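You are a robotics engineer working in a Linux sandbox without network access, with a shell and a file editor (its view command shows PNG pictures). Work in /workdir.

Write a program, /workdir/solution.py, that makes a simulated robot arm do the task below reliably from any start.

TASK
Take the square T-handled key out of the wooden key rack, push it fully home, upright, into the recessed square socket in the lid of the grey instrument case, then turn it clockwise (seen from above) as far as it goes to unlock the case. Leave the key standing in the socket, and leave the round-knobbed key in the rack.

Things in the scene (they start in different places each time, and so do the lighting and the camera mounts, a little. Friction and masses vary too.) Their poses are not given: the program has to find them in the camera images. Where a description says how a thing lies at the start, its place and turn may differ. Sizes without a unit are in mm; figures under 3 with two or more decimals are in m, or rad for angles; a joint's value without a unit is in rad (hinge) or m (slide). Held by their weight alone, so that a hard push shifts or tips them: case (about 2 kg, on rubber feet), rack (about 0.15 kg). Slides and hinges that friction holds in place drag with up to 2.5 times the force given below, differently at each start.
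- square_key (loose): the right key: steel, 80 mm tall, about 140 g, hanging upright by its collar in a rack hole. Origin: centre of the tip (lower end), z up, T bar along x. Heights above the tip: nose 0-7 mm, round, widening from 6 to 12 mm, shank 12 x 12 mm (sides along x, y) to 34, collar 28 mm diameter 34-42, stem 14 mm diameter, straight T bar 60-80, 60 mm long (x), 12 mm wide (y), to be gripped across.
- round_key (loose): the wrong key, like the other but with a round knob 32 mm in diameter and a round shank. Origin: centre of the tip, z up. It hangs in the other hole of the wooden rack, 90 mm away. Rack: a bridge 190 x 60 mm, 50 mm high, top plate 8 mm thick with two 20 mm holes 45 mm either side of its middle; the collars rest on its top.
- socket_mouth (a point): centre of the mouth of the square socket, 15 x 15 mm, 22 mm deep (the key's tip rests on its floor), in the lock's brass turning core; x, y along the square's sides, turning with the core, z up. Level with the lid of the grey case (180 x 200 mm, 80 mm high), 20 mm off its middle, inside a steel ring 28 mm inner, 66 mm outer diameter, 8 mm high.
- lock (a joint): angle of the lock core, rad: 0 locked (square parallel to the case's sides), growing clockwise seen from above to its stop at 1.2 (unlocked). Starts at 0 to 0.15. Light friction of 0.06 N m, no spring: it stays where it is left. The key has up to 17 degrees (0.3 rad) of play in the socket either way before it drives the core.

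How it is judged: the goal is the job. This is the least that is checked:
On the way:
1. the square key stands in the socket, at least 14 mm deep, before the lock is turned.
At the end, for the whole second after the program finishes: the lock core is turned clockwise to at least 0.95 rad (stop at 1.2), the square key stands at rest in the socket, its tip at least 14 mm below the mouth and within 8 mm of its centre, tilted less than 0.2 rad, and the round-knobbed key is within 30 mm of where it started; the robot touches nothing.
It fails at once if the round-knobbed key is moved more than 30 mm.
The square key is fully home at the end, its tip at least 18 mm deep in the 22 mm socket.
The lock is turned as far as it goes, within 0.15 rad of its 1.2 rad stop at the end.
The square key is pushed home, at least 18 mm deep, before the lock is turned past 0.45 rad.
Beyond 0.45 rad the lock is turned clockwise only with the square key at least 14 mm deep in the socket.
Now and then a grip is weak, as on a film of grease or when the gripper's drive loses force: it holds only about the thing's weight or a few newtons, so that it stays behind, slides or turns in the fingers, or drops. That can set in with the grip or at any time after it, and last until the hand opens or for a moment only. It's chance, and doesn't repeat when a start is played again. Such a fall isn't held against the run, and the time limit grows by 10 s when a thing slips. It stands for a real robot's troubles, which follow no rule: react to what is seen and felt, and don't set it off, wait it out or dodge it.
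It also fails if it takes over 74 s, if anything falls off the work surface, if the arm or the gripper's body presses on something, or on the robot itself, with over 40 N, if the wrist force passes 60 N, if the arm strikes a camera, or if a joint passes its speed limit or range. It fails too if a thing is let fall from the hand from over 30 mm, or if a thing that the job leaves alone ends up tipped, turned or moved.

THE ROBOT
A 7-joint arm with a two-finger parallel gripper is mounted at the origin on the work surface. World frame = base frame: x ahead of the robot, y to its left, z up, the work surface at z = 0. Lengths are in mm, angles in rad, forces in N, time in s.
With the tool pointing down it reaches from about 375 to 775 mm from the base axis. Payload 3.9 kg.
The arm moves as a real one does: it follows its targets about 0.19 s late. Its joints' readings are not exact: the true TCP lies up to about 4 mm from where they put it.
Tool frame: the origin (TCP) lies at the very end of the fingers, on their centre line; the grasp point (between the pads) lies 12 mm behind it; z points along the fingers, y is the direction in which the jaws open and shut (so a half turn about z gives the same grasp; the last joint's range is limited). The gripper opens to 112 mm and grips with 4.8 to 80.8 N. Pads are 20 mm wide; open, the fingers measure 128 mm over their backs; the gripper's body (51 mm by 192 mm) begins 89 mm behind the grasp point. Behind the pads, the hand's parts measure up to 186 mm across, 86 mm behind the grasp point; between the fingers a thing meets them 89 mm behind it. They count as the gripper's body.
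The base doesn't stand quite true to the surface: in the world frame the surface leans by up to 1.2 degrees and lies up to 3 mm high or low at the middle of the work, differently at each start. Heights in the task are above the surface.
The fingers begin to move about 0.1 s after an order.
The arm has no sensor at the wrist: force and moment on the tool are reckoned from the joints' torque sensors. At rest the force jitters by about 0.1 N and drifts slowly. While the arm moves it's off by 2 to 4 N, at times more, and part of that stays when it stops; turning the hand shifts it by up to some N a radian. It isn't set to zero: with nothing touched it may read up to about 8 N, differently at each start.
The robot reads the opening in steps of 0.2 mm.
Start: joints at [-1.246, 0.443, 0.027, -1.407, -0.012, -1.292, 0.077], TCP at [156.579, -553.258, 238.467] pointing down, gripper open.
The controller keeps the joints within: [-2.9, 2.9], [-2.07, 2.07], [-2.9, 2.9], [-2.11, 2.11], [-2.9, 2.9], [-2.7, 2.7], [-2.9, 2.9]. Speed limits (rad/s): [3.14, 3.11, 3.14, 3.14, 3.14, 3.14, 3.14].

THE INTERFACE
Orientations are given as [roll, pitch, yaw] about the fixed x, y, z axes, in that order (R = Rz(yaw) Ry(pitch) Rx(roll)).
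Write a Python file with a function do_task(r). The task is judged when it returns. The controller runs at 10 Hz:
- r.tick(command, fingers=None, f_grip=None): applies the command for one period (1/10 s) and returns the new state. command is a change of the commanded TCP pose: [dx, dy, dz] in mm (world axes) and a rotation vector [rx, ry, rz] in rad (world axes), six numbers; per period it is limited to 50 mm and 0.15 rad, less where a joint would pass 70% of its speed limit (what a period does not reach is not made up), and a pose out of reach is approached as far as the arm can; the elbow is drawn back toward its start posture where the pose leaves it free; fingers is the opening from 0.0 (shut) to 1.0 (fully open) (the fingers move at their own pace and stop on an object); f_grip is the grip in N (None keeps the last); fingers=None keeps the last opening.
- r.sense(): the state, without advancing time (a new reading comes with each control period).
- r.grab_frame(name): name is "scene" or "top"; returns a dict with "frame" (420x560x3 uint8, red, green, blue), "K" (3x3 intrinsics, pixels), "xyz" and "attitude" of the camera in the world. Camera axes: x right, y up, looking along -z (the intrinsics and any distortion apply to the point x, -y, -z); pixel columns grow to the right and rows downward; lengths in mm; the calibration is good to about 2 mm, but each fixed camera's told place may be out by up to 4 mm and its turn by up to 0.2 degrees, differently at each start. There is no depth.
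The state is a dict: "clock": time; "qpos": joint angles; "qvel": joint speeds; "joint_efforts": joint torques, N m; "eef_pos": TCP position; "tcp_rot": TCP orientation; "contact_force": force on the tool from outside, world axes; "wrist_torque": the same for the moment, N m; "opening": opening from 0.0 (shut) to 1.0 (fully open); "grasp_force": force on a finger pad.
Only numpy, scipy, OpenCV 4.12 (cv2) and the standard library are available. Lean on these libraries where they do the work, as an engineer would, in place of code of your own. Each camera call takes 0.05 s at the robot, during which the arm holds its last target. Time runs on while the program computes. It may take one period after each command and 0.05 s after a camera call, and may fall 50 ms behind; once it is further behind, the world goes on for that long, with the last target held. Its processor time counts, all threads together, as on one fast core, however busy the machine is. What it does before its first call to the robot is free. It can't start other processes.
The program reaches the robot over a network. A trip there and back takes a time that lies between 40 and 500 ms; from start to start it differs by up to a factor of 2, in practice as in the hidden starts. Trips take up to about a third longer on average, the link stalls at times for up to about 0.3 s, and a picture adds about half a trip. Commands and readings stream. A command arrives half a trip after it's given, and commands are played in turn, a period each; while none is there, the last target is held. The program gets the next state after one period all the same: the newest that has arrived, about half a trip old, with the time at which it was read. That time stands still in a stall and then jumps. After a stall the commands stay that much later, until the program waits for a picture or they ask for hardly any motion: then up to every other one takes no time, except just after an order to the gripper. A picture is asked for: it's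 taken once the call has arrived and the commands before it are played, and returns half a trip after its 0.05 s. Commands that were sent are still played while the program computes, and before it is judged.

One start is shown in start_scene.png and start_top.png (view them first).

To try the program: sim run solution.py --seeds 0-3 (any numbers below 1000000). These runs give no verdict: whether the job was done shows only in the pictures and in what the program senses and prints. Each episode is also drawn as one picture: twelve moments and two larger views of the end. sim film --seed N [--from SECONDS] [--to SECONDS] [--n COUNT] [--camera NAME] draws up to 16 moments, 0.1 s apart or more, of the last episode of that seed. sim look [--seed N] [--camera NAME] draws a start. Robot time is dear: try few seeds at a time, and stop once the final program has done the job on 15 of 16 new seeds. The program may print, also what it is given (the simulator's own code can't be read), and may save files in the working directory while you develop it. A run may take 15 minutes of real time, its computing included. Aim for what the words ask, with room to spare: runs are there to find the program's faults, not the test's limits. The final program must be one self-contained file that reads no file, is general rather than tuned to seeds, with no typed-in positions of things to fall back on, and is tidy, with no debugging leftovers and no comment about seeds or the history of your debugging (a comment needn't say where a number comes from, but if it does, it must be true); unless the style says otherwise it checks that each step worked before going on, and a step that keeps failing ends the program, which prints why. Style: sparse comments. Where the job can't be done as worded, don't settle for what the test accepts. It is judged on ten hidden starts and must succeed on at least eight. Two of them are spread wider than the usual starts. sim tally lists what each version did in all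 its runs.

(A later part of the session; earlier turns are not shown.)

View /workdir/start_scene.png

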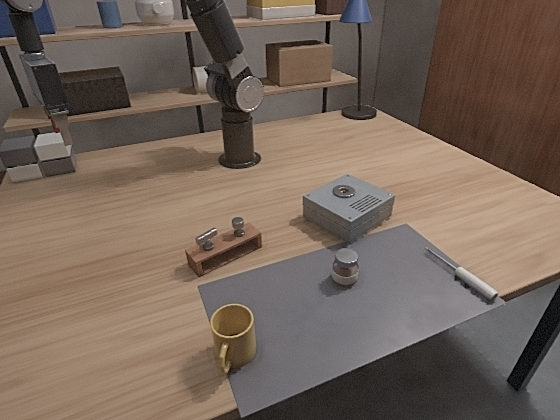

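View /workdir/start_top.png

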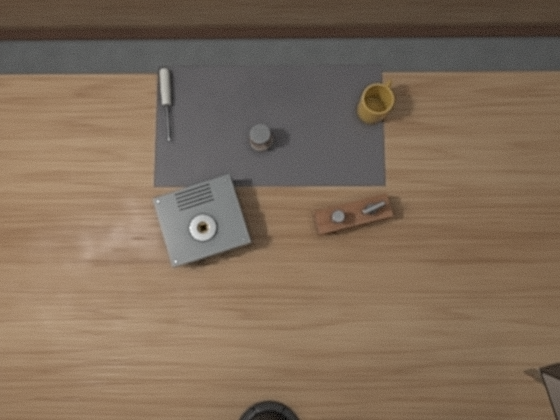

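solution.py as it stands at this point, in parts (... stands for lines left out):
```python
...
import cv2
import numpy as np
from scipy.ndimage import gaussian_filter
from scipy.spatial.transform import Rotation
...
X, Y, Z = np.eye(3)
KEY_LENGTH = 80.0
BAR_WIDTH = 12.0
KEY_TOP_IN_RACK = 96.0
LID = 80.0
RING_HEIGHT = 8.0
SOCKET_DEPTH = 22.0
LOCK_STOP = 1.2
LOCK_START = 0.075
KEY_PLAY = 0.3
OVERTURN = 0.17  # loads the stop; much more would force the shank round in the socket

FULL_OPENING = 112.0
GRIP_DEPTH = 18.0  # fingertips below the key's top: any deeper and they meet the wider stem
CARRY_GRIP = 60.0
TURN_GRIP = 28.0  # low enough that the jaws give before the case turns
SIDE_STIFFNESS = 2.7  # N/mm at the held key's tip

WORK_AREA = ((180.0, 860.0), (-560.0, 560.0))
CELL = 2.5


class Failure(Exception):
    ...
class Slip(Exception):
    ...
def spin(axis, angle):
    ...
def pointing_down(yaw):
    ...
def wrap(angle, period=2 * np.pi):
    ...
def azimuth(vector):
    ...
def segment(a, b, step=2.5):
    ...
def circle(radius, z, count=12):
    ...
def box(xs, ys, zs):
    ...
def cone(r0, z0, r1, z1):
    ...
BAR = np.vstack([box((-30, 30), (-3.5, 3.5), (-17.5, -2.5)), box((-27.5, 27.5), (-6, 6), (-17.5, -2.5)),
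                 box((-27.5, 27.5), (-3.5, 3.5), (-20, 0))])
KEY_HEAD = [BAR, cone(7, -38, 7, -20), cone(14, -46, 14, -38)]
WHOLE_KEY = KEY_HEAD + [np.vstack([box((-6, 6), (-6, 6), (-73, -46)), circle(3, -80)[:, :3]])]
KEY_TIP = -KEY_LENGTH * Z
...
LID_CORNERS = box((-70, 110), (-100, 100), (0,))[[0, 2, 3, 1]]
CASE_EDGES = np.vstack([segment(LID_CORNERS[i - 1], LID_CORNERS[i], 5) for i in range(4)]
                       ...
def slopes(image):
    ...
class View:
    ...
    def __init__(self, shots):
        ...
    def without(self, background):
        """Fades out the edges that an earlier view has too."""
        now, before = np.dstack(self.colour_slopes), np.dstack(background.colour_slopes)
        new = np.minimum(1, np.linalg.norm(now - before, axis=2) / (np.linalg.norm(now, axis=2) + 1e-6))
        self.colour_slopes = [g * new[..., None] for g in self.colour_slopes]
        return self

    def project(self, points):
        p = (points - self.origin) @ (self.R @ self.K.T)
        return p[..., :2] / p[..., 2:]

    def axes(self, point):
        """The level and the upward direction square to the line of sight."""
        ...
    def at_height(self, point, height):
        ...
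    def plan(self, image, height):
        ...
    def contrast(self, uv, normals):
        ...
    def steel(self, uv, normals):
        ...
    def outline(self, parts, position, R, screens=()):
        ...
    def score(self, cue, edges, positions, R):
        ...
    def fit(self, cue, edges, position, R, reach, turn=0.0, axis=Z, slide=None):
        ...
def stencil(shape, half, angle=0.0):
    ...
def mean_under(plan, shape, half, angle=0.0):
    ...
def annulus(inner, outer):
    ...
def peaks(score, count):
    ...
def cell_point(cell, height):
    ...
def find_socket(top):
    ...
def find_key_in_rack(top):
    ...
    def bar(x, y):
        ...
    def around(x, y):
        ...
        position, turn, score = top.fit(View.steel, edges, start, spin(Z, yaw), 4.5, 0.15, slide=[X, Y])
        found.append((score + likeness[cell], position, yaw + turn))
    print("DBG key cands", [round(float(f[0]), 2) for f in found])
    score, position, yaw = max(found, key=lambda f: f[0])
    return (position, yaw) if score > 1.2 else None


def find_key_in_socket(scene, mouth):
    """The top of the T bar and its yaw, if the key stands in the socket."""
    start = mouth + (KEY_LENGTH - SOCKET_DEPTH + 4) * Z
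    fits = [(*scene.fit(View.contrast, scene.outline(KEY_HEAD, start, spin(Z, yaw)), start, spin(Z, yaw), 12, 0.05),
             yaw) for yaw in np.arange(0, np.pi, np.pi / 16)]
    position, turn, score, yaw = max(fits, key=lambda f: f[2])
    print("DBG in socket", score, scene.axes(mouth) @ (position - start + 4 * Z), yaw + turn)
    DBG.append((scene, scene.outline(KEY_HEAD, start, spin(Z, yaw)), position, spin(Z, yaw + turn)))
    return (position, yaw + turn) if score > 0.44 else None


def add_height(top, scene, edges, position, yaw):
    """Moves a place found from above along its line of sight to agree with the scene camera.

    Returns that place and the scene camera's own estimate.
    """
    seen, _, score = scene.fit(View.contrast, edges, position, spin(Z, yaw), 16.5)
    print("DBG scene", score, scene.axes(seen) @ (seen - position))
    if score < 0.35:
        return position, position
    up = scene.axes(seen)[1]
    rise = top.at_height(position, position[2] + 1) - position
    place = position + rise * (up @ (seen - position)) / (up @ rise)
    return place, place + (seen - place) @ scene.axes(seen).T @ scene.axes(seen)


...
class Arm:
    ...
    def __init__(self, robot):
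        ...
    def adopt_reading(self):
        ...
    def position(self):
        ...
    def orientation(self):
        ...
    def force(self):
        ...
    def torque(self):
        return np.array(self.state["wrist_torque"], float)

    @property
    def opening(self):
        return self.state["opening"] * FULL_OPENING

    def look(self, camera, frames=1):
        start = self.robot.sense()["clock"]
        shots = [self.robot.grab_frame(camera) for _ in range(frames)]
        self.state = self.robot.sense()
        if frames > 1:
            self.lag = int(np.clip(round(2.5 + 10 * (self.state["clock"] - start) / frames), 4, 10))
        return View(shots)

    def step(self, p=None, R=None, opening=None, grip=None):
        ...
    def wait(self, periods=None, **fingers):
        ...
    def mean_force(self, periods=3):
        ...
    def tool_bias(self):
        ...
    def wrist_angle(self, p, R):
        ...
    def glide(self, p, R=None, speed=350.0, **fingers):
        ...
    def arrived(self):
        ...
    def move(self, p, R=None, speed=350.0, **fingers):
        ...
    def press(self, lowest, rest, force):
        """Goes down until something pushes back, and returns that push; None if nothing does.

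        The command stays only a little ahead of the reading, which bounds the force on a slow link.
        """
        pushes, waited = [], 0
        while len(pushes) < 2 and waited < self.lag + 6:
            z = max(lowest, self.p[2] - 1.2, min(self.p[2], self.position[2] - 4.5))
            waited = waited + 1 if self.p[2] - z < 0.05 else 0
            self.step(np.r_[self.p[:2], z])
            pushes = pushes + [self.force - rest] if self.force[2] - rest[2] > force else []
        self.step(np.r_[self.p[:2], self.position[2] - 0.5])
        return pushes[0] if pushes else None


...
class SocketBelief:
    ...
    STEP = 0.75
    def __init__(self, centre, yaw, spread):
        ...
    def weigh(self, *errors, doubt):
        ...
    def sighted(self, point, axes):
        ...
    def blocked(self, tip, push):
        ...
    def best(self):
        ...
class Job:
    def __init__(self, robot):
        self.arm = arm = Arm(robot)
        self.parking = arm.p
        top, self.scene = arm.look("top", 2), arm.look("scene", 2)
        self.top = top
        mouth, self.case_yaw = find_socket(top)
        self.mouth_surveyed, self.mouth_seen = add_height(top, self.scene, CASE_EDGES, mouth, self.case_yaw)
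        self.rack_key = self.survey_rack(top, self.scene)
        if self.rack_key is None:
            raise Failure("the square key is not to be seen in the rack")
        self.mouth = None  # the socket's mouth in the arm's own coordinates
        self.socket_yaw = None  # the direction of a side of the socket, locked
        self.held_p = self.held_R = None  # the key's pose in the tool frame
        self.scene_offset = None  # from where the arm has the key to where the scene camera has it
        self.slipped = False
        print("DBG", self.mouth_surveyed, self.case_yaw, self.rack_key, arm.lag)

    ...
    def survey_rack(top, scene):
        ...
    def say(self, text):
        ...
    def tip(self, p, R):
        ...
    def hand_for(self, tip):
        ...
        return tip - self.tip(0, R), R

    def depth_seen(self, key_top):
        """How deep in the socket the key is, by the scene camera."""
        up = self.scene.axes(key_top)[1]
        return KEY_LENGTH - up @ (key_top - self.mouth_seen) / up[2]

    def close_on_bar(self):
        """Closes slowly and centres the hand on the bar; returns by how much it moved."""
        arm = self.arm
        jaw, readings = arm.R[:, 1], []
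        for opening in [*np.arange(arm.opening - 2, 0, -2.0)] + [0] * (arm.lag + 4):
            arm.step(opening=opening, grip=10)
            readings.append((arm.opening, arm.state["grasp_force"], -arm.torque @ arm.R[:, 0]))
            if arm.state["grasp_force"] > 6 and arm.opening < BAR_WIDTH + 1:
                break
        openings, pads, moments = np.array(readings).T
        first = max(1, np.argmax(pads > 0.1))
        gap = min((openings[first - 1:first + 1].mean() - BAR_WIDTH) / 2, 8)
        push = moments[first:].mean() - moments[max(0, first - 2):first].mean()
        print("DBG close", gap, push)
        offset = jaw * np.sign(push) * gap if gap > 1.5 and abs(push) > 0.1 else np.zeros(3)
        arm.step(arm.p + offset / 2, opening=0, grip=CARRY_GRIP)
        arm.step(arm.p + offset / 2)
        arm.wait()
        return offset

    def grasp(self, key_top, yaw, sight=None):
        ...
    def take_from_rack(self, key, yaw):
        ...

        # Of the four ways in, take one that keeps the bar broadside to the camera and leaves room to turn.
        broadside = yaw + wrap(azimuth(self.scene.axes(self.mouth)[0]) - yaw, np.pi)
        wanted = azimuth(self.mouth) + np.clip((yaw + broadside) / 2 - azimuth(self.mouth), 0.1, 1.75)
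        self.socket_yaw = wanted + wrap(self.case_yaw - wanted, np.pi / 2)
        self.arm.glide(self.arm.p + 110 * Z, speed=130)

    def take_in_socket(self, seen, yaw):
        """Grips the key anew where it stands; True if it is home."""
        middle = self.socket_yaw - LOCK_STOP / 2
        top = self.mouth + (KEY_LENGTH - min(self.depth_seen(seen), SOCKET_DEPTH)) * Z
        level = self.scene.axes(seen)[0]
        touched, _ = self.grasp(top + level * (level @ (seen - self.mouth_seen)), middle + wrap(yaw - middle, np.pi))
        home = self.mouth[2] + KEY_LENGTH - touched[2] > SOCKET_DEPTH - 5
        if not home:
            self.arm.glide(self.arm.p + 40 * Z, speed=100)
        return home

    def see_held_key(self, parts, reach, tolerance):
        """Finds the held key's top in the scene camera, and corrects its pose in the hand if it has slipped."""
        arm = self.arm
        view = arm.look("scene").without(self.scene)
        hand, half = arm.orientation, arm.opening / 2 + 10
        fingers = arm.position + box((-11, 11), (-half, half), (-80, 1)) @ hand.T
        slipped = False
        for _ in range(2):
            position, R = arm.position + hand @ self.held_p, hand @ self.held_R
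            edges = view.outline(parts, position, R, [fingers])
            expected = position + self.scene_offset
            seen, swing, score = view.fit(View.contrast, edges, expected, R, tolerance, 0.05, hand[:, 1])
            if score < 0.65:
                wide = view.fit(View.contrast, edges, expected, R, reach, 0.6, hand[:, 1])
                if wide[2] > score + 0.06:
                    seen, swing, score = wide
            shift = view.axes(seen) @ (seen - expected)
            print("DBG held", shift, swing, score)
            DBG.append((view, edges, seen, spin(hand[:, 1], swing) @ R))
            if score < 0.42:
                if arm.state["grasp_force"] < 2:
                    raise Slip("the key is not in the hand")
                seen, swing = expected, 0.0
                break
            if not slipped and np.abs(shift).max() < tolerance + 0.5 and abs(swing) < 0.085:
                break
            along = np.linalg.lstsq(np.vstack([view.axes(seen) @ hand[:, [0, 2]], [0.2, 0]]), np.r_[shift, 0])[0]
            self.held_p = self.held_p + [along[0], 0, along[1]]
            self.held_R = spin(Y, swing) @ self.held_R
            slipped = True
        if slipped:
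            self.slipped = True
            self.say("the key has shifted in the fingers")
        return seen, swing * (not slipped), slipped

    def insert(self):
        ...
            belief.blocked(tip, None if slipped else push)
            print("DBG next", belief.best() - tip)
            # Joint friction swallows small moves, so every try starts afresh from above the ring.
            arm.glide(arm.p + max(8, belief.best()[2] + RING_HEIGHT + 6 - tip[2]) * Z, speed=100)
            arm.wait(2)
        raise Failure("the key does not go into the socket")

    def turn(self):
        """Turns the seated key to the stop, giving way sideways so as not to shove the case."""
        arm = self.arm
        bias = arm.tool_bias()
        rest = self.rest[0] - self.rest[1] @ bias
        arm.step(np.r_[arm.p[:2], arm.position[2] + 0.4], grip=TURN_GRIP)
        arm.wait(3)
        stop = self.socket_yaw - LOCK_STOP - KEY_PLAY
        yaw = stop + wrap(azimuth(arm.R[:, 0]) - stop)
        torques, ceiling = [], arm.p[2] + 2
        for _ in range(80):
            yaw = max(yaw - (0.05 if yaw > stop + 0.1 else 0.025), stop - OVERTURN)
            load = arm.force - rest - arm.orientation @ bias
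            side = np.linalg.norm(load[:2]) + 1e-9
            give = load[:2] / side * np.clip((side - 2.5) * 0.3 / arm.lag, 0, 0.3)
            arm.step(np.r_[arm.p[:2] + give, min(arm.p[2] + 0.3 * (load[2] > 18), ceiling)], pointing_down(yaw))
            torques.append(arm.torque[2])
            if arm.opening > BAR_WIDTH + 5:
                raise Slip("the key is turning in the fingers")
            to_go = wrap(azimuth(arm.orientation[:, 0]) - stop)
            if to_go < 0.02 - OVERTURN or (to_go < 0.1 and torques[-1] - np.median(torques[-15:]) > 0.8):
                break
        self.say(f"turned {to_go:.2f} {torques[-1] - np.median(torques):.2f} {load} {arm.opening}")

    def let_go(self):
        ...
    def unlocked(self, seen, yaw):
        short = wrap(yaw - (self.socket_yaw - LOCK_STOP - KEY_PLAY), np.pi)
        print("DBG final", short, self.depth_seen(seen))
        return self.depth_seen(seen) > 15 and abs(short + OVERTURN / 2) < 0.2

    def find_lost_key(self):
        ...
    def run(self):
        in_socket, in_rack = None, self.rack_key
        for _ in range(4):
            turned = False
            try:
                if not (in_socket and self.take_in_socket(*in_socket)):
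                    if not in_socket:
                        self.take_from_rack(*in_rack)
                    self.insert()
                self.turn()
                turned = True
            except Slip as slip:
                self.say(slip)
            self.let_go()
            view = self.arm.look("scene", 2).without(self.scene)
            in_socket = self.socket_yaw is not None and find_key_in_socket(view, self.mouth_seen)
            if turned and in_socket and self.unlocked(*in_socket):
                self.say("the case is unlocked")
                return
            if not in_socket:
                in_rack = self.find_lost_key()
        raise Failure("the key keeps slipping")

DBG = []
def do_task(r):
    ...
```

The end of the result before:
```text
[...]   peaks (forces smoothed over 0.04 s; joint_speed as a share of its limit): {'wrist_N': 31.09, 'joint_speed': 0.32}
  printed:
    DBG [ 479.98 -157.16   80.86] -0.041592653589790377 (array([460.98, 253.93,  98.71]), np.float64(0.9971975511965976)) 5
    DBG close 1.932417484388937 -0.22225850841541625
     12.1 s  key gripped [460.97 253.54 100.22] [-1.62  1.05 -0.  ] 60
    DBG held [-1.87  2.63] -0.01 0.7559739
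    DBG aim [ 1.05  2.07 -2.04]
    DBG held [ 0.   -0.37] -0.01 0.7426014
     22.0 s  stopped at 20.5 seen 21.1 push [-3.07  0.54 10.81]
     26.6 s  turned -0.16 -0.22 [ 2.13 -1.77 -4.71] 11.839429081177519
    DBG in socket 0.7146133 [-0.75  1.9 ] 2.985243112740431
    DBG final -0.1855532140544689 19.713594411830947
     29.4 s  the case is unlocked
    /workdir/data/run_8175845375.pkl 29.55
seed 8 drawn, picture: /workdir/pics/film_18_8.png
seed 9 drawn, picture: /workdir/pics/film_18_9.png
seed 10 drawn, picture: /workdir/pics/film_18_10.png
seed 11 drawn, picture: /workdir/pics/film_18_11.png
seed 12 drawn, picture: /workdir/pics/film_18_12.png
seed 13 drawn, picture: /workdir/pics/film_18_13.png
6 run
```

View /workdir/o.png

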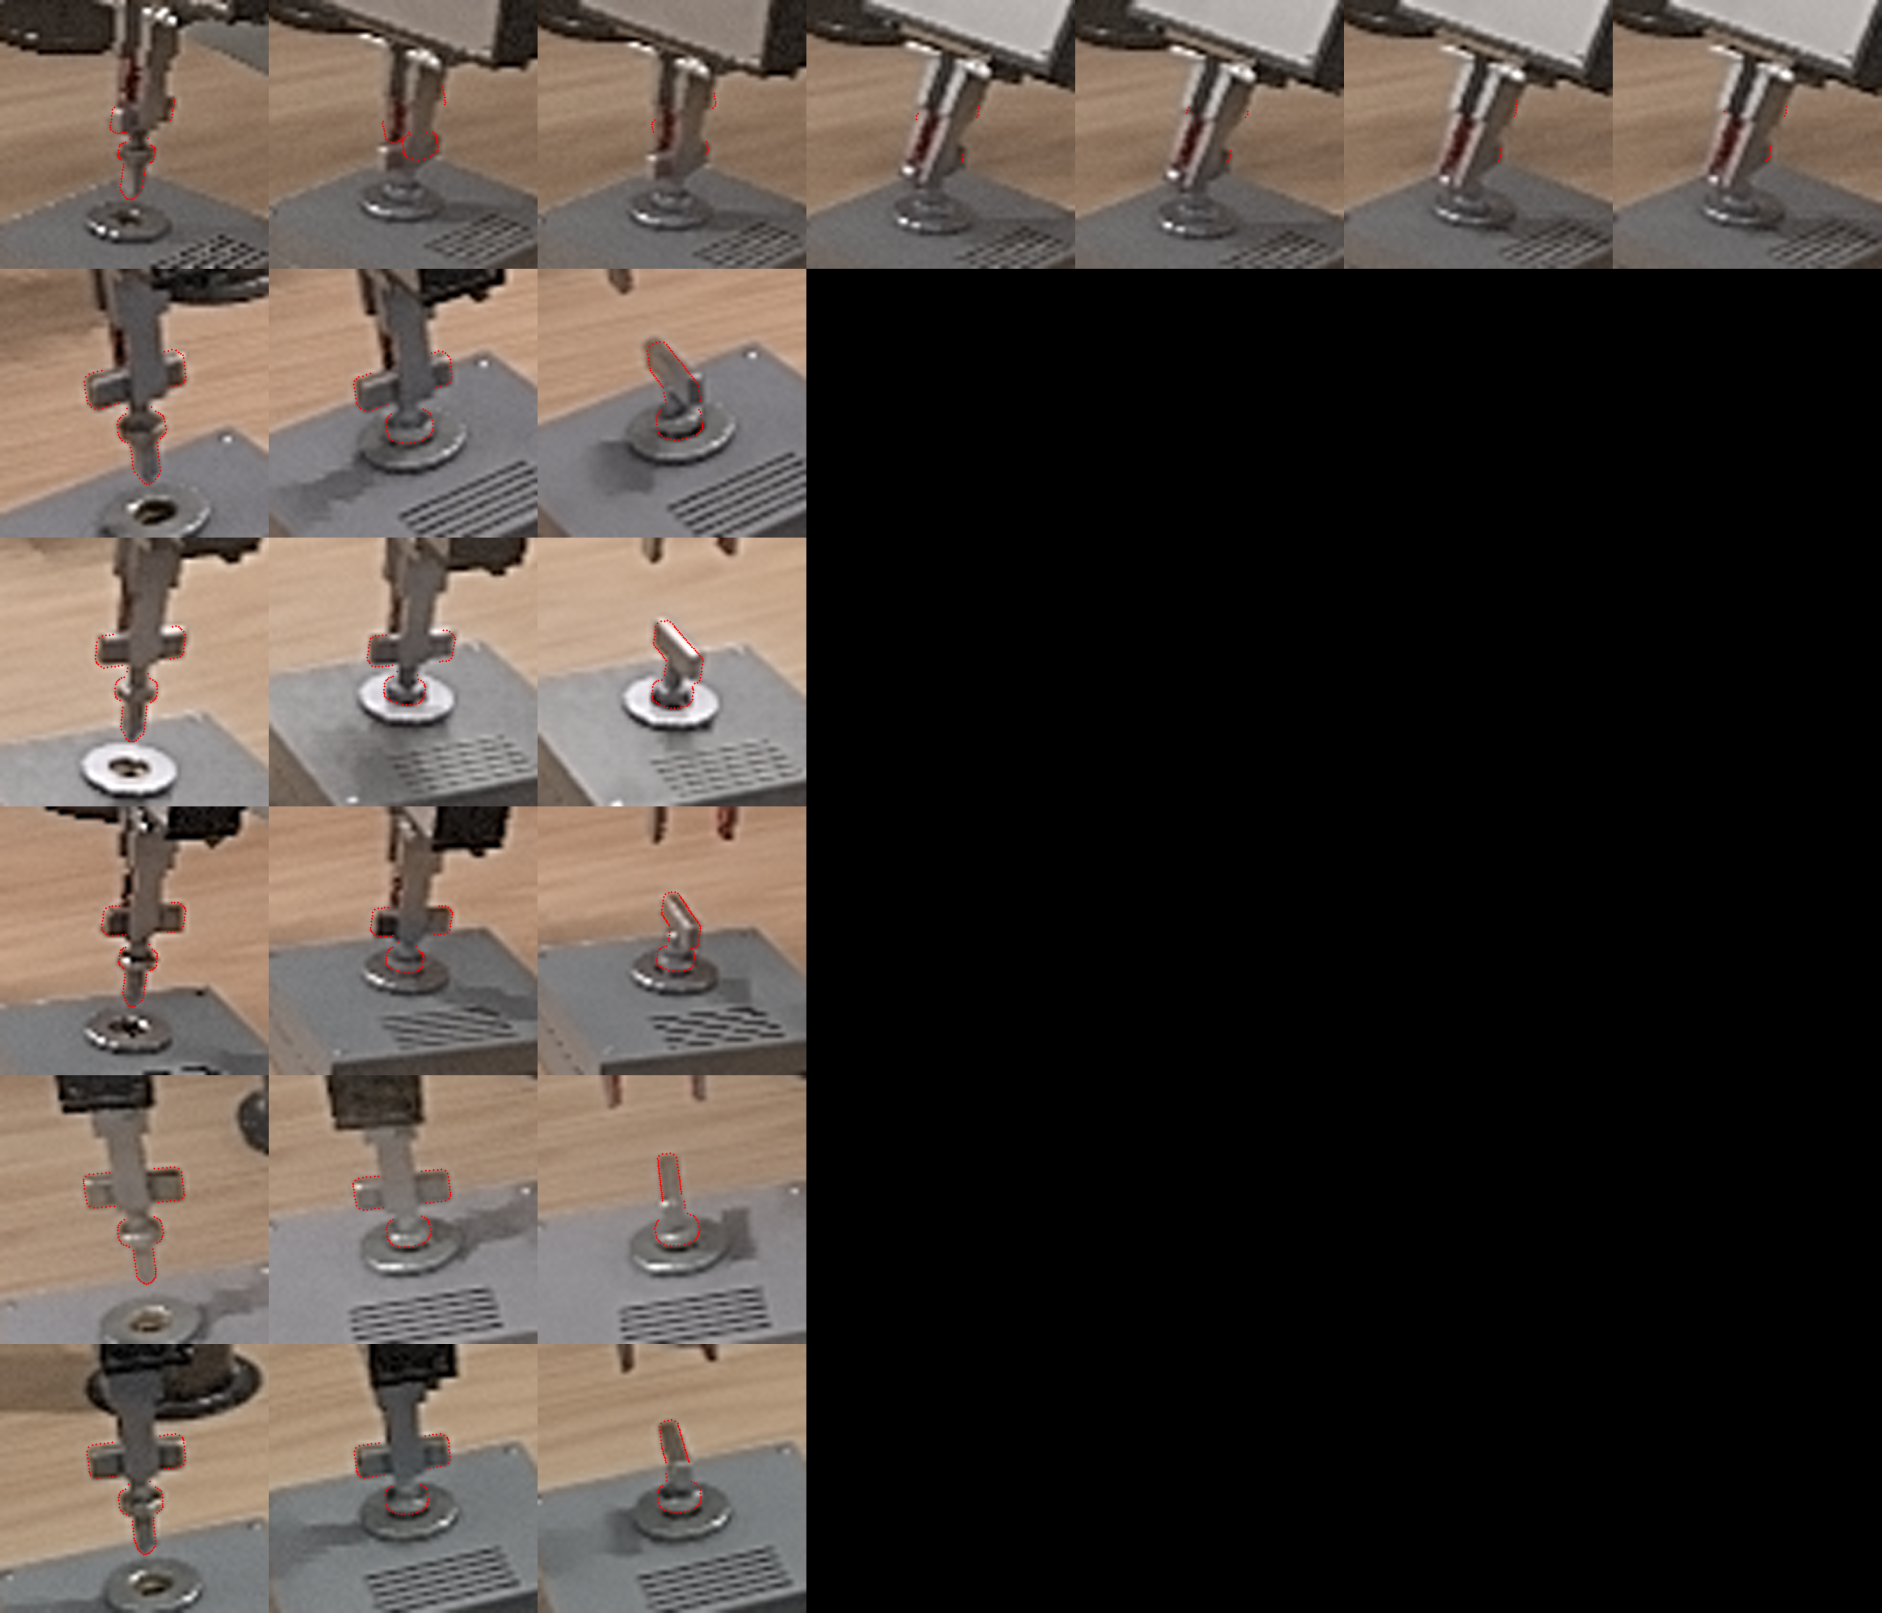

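```bash
cd /workdir; sim tally | tail -6; python3 - <<'E'
import pickle,glob
for n in sorted(glob.glob('data/run_8*pkl')):
    t,f=pickle.load(open(n,'rb'))
    for i in [i for i,x in enumerate(t) if x[2]==60]:
        print(n[-10:],' '.join('%s/%.1f/%.0f'%('-' if x[1] is None else '%.0f'%(x[1]*112),x[3]['opening']*112,x[3]['grasp_force']) for x in t[i-4:i+13]))
E
```

```text
version 4, t.py: 1 runs, on seeds 2; peak wrist force 32 N, highest fall 0 mm, largest shift of a thing to be left alone 1 mm
version 5, t.py: 4 runs, on seeds 3-6; peak wrist force 32 N, highest fall 0 mm, largest shift of a thing to be left alone 4 mm
version 6, t.py: 1 runs, on seeds 4; peak wrist force 36 N, highest fall 0 mm, largest shift of a thing to be left alone 5 mm
version 7, t.py: 1 runs, on seeds 7; peak wrist force 33 N, highest fall 0 mm, largest shift of a thing to be left alone 0 mm
version 8, t.py: 6 runs, on seeds 8-13; peak wrist force 38 N, highest fall 0 mm, largest shift of a thing to be left alone 4 mm
The program as it stands hasn't run.
011348.pkl 12/16.3/0 10/14.4/0 8/12.3/0 6/11.8/10 0/11.8/10 -/11.6/60 -/11.6/60 -/11.6/60 -/11.6/60 -/11.6/60 -/11.6/60 18/11.6/60 -/11.6/60 -/11.6/60 -/11.6/60 -/15.9/0 -/17.8/0
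011348.pkl 12/16.3/0 10/14.4/0 8/12.5/0 6/11.8/10 0/11.8/10 -/11.6/60 -/11.6/60 -/11.6/60 -/11.6/60 -/11.6/60 -/11.6/60 -/11.6/60 -/11.6/60 -/11.6/60 -/11.6/60 -/11.6/60 -/11.6/60
597897.pkl 12/17.3/1 10/15.9/1 8/13.5/2 6/12.3/10 0/12.3/10 -/11.6/60 -/11.6/60 -/11.6/60 -/11.6/60 -/11.6/60 -/11.6/60 -/11.6/60 -/11.6/60 -/11.6/60 -/11.6/60 -/11.6/60 -/11.6/60
468775.pkl 8/19.7/0 6/15.2/0 4/13.3/0 2/11.8/10 0/11.8/10 -/11.8/10 -/11.8/10 -/11.6/60 -/11.6/60 -/11.6/60 -/11.6/60 -/11.6/60 -/11.6/60 -/11.6/60 -/11.6/60 -/11.6/60 -/11.6/60
408429.pkl 8/16.6/0 6/14.7/0 4/12.5/0 2/11.8/10 0/11.8/10 -/11.8/10 -/11.8/10 -/11.6/60 -/11.6/60 -/11.6/60 -/11.6/60 -/11.6/60 -/11.6/60 -/11.6/60 -/11.6/60 -/11.6/60 -/11.6/60
417771.pkl 8/17.3/0 6/15.2/0 4/13.7/3 2/12.3/10 0/11.8/7 -/12.1/6 -/11.8/6 -/11.8/6 -/11.8/6 -/11.8/6 -/11.8/6 12/12.1/6 13/11.8/6 14/12.1/6 16/12.1/6 19/12.1/6 24/12.3/0
417771.pkl 10/17.0/1 8/14.4/1 6/12.3/5 4/12.1/10 0/12.1/10 -/12.1/10 -/11.6/60 -/11.6/60 -/11.6/60 -/11.6/60 -/11.6/60 -/11.6/60 -/11.6/60 -/11.6/60 -/11.6/60 -/11.6/60 -/11.6/60
044911.pkl 10/16.8/0 8/14.9/0 6/12.8/1 4/11.8/10 0/11.8/10 -/11.8/10 -/11.6/60 -/11.6/60 -/11.6/60 -/11.6/60 -/11.6/60 -/11.6/60 -/11.6/60 -/11.6/60 -/11.6/60 -/11.6/60 -/11.6/60
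845375.pkl 10/16.8/0 8/14.9/0 6/12.8/1 4/12.1/10 0/12.1/10 -/12.1/10 -/11.6/60 -/11.6/60 -/11.6/60 -/11.6/60 -/11.6/60 -/11.6/60 -/11.6/60 -/11.6/60 -/11.6/60 -/11.6/60 -/11.6/60
```

```bash
cd /workdir; python3 - <<'E'
import re
s=open('solution.py').read()
s=s.replace('''    def project(self, points):''','''    def hide(self, screen):
        """Blanks the edges within the image of a convex body."""
        hull = cv2.convexHull(np.round(self.project(screen)).astype(np.int32))
        for g in self.colour_slopes:
            cv2.fillConvexPoly(g, hull, (0, 0, 0))

    def project(self, points):''',1)
s=s.replace("FULL_OPENING = 112.0\n","TIME_LIMIT = 74.0\nFULL_OPENING = 112.0\n")
s=s.replace("SIDE_STIFFNESS =","WEAK_GRIP = 15.0\nSIDE_STIFFNESS =")
s=s.replace('''    def look(self, camera''','''    @property
    def pad_force(self):
        return self.state["grasp_force"]

    def look(self, camera''')
s=s.replace('''        self.step(np.r_[self.p[:2], self.position[2] - 0.5])
''','''        self.step(np.r_[self.p[:2], self.position[2] - 0.5])
''')
s=s.replace('''def add_height(''','''def find_held_key(view, parts, position, R, fingers, jaw, tolerance):
    """The top of the held key, its swing about the jaws' axis, and whether it is away from its expected pose.

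    None if the key can't be made out.
    """
    seen, swing, score = view.fit(View.contrast, view.outline(parts, position, R, [fingers]), position, R,
                                  tolerance, 0.05, jaw)
    view.hide(fingers)
    edges = view.outline(parts, position, R)
    in_place = view.score(View.contrast, edges, seen[None], spin(jaw, swing) @ R)[0]
    if score < 0.7:
        far_seen, far_swing, far_score = view.fit(View.contrast, edges, position, R, 21, 0.6, jaw)
        if far_score > max(1.25 * in_place, 0.25):
            return far_seen, far_swing, True
    return (seen, swing, abs(swing) > 0.085) if score > 0.42 else None


def add_height(''')
a=s.index("    def close_on_bar(self)"); b=s.index("    def take_in_socket")
s=s[:a]+'''    def feel_bar(self, opening):
        """Closes slowly to the first touch: how far off centre the bar is, and the moment it gives."""
        arm = self.arm
        moments = []
        while not (len(moments) > 2 and arm.pad_force > 0.1) and len(moments) < 45:
            if arm.opening < BAR_WIDTH + 4:
                return 0.0, 0.0
            moments.append(-arm.torque @ arm.R[:, 0])
            opening = max(opening - 1.5, BAR_WIDTH + 2)
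            arm.step(opening=opening, grip=10)
        gap = (arm.opening + 0.75 - BAR_WIDTH) / 2
        touching = []
        for _ in range(4):
            touching.append(-arm.torque @ arm.R[:, 0])
            arm.step(opening=BAR_WIDTH + 2 * gap + 3)
        return gap, np.mean(touching) - np.mean(moments[-2:])

    def centre_on_bar(self):
        """Shifts the open hand until closing it won't drag the key aside; returns the shift."""
        arm = self.arm
        start = arm.p
        gap, moment = self.feel_bar(arm.opening)
        if gap > 2.5:
            side = arm.R[:, 1] * (1 if moment > 0 else -1)
            wide = BAR_WIDTH + 4 * gap + 4
            arm.wait(2, opening=wide)
            arm.move(arm.p + gap * side)
            arm.wait(4)
            second, _ = self.feel_bar(wide)
            if second > gap:  # the moment pointed the wrong way
                arm.move(arm.p - (second + 2 * gap) / 2 * side)
                arm.wait(4)
        return arm.p - start

    def clamp(self):
        """Grips the bar, opening and closing again if the grip is weak."""
        arm = self.arm
        for _ in range(3):
            arm.wait(3, opening=0, grip=10)
            arm.wait(arm.lag + 2, opening=0, grip=CARRY_GRIP)
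            if abs(arm.opening - BAR_WIDTH) > 3:
                raise Slip(f"the fingers closed to {arm.opening:.1f} mm, not on the bar")
            if arm.pad_force > WEAK_GRIP:
                arm.holding, self.slipped = True, False
                self.held_p, self.held_R = -GRIP_DEPTH * Z, spin(X, np.pi)
                return
            self.say(f"weak grip, {arm.pad_force:.0f} N")
            arm.wait(arm.lag + 3, opening=36, grip=10)
        raise Slip("the grip stays weak")

    def grasp(self, key_top, yaw, sight=None):
        """Feels for the top of the upright key and grips its bar.

        The key lies on the line of sight of the view `sight`, if one is given. Returns the key's top
        as found and the sideways error found by the pads.
        """
        arm = self.arm
        arm.glide(key_top + 45 * Z, pointing_down(yaw), speed=450, opening=BAR_WIDTH / 2, grip=CARRY_GRIP)
        arm.move(key_top + 14 * Z)
        if arm.press(key_top[2] - 15, arm.mean_force(), 5.5) is None:
            raise Slip("the fingertips did not find the top of the key")
        height = arm.position[2]
        key_top = sight.at_height(key_top, height) if sight else np.r_[key_top[:2], height]
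        arm.glide(key_top + 7 * Z)
        arm.wait(2)
        arm.wait(3, opening=36)
        arm.move(key_top - (GRIP_DEPTH + 0.5) * Z, speed=50)
        offset = self.centre_on_bar()
        self.clamp()
        self.say("key gripped")
        return key_top, offset

    def take_from_rack(self, key, yaw):
        middle = azimuth(key) + 0.95
        yaw = middle + wrap(yaw - middle, np.pi)
        guess = self.top.at_height(key, 0.25 * key[2] + 0.75 * KEY_TOP_IN_RACK)
        touched, offset = self.grasp(guess, yaw, self.top)
        height = (self.mouth_surveyed[2] + touched[2] - key[2] + LID) / 2
        self.mouth = self.top.at_height(self.mouth_surveyed, height) + 0.6 * offset

        # Of the four ways in, take one that keeps the bar broadside to the camera and leaves room to turn.
        broadside = yaw + wrap(azimuth(self.scene.axes(self.mouth)[0]) - yaw, np.pi)
        wanted = azimuth(self.mouth) + np.clip((yaw + 2 * broadside) / 3 - azimuth(self.mouth), 0.1, 1.75)
        self.socket_yaw = wanted + wrap(self.case_yaw - wanted, np.pi / 2)
        self.arm.glide(self.arm.p + 110 * Z, speed=130)

'''+s[b:]
a=s.index("    def see_held_key("); b=s.index("    def turn(self)")
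s=s[:a]+'''    def see_held_key(self, parts, tolerance):
        """Where the scene camera has the held key's tip, or None; corrects the hold if the key has slipped."""
        arm = self.arm
        view = arm.look("scene").without(self.scene)
        hand, half = arm.orientation, arm.opening / 2
        fingers = np.vstack([box((-13, 13), (-half - 9, half + 9), (2,)), box((-19, 19), (-half - 20, half + 20), (-80,))])
        base = arm.position + self.scene_offset
        expected = base + hand @ self.held_p
        found = find_held_key(view, parts, expected, hand @ self.held_R, base + fingers @ hand.T, hand[:, 1], tolerance)
        if found is None:
            if arm.pad_force < 1:
                raise Slip("the key is not in the hand")
            return None
        seen, swing, slipped = found
        tip = seen + hand @ spin(Y, swing) @ self.held_R @ KEY_TIP
        if slipped:
            axes = view.axes(seen)
            dx, dz = np.linalg.lstsq(np.vstack([axes @ hand[:, [0, 2]], [0.2, 0]]), np.r_[axes @ (seen - expected), 0])[0]
            self.held_p, self.held_R = self.held_p + [dx, 0, dz], spin(Y, swing) @ self.held_R
            self.slipped = True
            self.say("the key has shifted in the fingers")
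        return tip

    def insert(self):
        """Sights the key over the socket, then feels its way in until the key is home."""
        arm = self.arm
        p, R = self.hand_for(self.mouth + 30 * Z)
        arm.glide(np.r_[p[:2], max(arm.p[2], p[2])], R)
        arm.move(p, R)
        belief = SocketBelief(self.mouth, self.socket_yaw - LOCK_START, np.array([3.0, 3.0, 2.5]))
        self.scene_offset = self.mouth_seen - self.mouth
        seen = self.see_held_key(WHOLE_KEY, 7.5)
        if seen is not None:
            self.scene_offset = seen - self.tip(arm.position, arm.orientation)
            belief.sighted(self.mouth_seen - self.scene_offset, self.scene.axes(self.mouth_seen))
        for _ in range(8):
            self.mouth = belief.best()
            arm.move(*self.hand_for(self.mouth + (RING_HEIGHT + 4) * Z))
            rest, opening = arm.mean_force(), arm.opening
            self.rest = rest, arm.R
            push = arm.press(self.hand_for(self.mouth - (SOCKET_DEPTH + 7) * Z)[0][2], rest, 10.0)
            stop, held = np.r_[arm.p[:2], arm.position[2]], self.held_p
            # A key that is pushed up between the pads brings its wider stem between them.
            firm = push is not None and arm.opening < min(opening + 1.2, BAR_WIDTH + 1.2)
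            if not firm or self.mouth[2] - self.tip(stop, arm.R)[2] < SOCKET_DEPTH - 5:
                self.see_held_key(KEY_HEAD, 4.5)
            tip = self.tip(stop, arm.R)
            depth = self.mouth[2] - tip[2]
            self.say(f"key stops {depth:.0f} mm deep")
            if depth > 14.5:
                self.mouth = tip + SOCKET_DEPTH * Z
                if self.slipped or not firm or arm.pad_force < WEAK_GRIP:
                    raise Slip("the key is in, but needs a fresh grip")
                return
            belief.blocked(tip, push if firm and held is self.held_p else None)
            # Joint friction swallows small moves, so every try starts afresh from above the ring.
            arm.glide(arm.p + max(8, belief.best()[2] + RING_HEIGHT + 6 - tip[2]) * Z, speed=100)
            arm.wait(2)
        raise Failure("the key does not go into the socket")

'''+s[b:]
s=s.replace('''        torques, ceiling = [], arm.p[2] + 2
''','''        end = min(yaw, stop - OVERTURN)
        torques, ceiling, opening = [], arm.p[2] + 2, arm.opening
''').replace("0.025), stop - OVERTURN)","0.025), end)").replace("if arm.opening > BAR_WIDTH + 5:","if arm.opening > opening + 3:")
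s=re.sub(r'                break\n        self.say\(f"turned.*\n','                self.say("key turned")\n                return\n        raise Failure("the hand does not turn")\n',s)
s=s.replace("abs(short + OVERTURN / 2) < 0.2","-0.5 < short < -0.02")
s=s.replace('''            if not in_socket:
                in_rack =''','''            if turned and self.arm.state["clock"] > TIME_LIMIT - 22:
                raise Failure("the turn can't be confirmed, and there is no time to repeat it")
            if not in_socket:
                in_rack =''')
s=s.replace("        self.slipped = False\n        print","        self.rest = None  # the force reading in free air, and the hand's orientation then\n        self.slipped = False\n        print")
s=re.sub(r'^ *(print\("DBG|DBG\.append).*\n','',s,flags=re.M).replace("\nDBG = []\n\n","\n\n")
open('solution.py','w').write(s)
E
cat > dbg.py <<'E'

DBG=[]
def _wrap(obj,name,fn):
    get=(lambda:globals()[name]) if obj is None else (lambda:getattr(obj,name)); f=get()
    def g(*a,**k):
        r=f(*a,**k); fn(r,*a); return r
    if obj is None: globals()[name]=g
    else: setattr(obj,name,g)
def _h(r,view,parts,position,R,fingers,jaw,tol):
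    print('   held',r and (view.axes(position)@(r[0]-position),round(r[1],2),r[2]))
    DBG.append((view,view.outline(parts,position,R),r[0] if r else position,spin(jaw,r[1] if r else 0)@R))
def _s(r,view,m):
    if r: DBG.append((view,view.outline(KEY_HEAD,r[0],spin(Z,r[1])),r[0],spin(Z,r[1])))
_wrap(None,'find_held_key',_h); _wrap(None,'find_key_in_socket',_s)
_wrap(Job,'feel_bar',lambda r,*a:print('   feel',np.round(r,2)))
_wrap(Arm,'press',lambda r,a,*b:print('   press',r,a.position,round(a.opening,1)))
_wrap(Job,'unlocked',lambda r,j,seen,yaw:print('   final',round(wrap(yaw-j.socket_yaw+1.5,np.pi),2),round(j.depth_seen(seen),1)))
E
cat > tv5.py <<'E'
from solution import *
import pickle,glob,time
np.set_printoptions(precision=1,suppress=True)
rng=np.random.default_rng(0)
for n in sorted(glob.glob('data/run_[78]*pkl')):
    t,f=pickle.load(open(n,'rb')); top=View([x[2] for x in f[:2]]); s0=View([f[2][2],f[3][2]])
    mo,cy=find_socket(top); mo,se=add_height(top,s0,CASE_EDGES,mo,cy)
    fr=[x for x in f[4:] if x[0]=='scene' and 11<t[x[1]-1][3]['opening']*112<13][:2]; off=None; line=n[-10:]
    for j,x in enumerate(fr):
        s=t[x[1]-1][3]; hand=Rotation.from_euler('xyz',s['tcp_rot']).as_matrix(); half=6
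        if off is None: off=se-np.r_[s['eef_pos'][:2],s['eef_pos'][2]-62-(28 if '71324' in n else 30)]
        fingers = np.vstack([box((-13, 13), (-half - 9, half + 9), (2,)), box((-19, 19), (-half - 20, half + 20), (-80,))])
        base=s['eef_pos']+off; ex=base+hand@(-18*Z); R=hand@spin(X,np.pi); parts=[WHOLE_KEY,KEY_HEAD][j]; tol=[7.5,4.5][j]
        t0=time.process_time()
        r=find_held_key(View([x[2]]).without(s0),parts,ex,R,base+fingers@hand.T,hand[:,1],tol)
        line+=' | %s'%(r and (s0.axes(ex)@(r[0]-ex),round(float(r[1]),2),bool(r[2])),)
        if r:
            a=[0.3,0][j]; d=[10*Z,-14*Z][j]
            q=find_held_key(View([x[2]]).without(s0),parts,r[0]+d,spin(hand[:,1],a)@R,base+fingers@hand.T,hand[:,1],tol)
            line+=' fake %s'%(q and (s0.axes(ex)@(q[0]-r[0]),round(float(q[1]+a-r[1]),2),bool(q[2])),)
            if j==0: off=off+r[0]-ex
    print(line.replace('array',''))
E
python3 tv5.py
```

```text
437424.pkl | (([-0. ,  0.8]), 0.02, False) fake (([ 0.4, -1.3]), -0.01, True) | (([1.1, 1.5]), 0.03, False) fake (([-0.7, -6.6]), 0.01, False)
265003.pkl | (([-1.5,  2.2]), 0.01, False) fake (([ 0.8, -0.5]), -0.02, True) | (([ 1.1, -3.4]), -0.03, False) fake (([ 0.8, -0.2]), -0.03, True)
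250600.pkl | (([-0.4,  2.2]), 0.01, False) fake (([-0.7, -1.2]), 0.01, True) | (([0. , 0.4]), 0.01, False) fake (([ 0.8, -7.1]), -0.01, False)
081369.pkl | (([1.5, 1.1]), 0.01, False) fake (([-0. , -0.4]), -0.0, True) | (([0.4, 0. ]), 0.0, False) fake (([ 0.8, -0.8]), -0.02, True)
916919.pkl | (([1.9, 8.6]), 0.0, False) fake (([-0.4, -0.7]), 0.01, True) | (([-1.5, -0.7]), 0.02, False) fake (([-0. , -0.4]), -0.0, True)
148389.pkl | (([-1.9,  3.4]), 0.03, False) fake (([0.4, 0. ]), -0.01, True) | (([0.4, 1.1]), -0.03, False) fake (([-1.5, -6.3]), 0.12, True)
011348.pkl | (([-1.1,  1.5]), 0.01, False) fake (([ 0. , -0.4]), -0.0, True) | (([-0.4,  0.4]), 0.03, False) fake (([-0.4, -0.6]), 0.01, True)
597897.pkl | (([-1.1,  1.1]), -0.01, False) fake (([-0.4, -0.1]), 0.01, True) | (([0. , 0.7]), 0.0, False) fake (([-0. , -0.5]), -0.01, True)
468775.pkl | (([-2.3,  0. ]), 0.01, False) fake (([ 0.4, -0.2]), -0.0, True) | (([1.5, 0. ]), -0.03, False) fake (([-1.9, -6.5]), 0.12, True)
408429.pkl | (([ 4.1, -1.9]), -0.09, True) fake (([-0.4, -0.7]), 0.01, True) | (([-16.5, -20.6]), -0.64, True) fake (([ 0.3, -0.2]), 0.0, True)
417771.pkl | (([ 1.1, -1.1]), 0.0, False) fake (([ 0.4, -1.7]), -0.0, True) | (([1.5, 0.7]), -0.04, False) fake (([ 0.8, -0.7]), -0.01, True)
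044911.pkl | (([3.8, 8.2]), -0.02, False) fake (([-0. ,  0.2]), -0.0, True) | (([0.4, 0.7]), 0.0, False) fake None
845375.pkl | (([-1.5,  3.4]), -0.01, False) fake (([-0.4, -0.4]), 0.01, True) | (([-1.5, -0.4]), -0.01, False) fake (([-0.4, -0.6]), 0.02, True)
```

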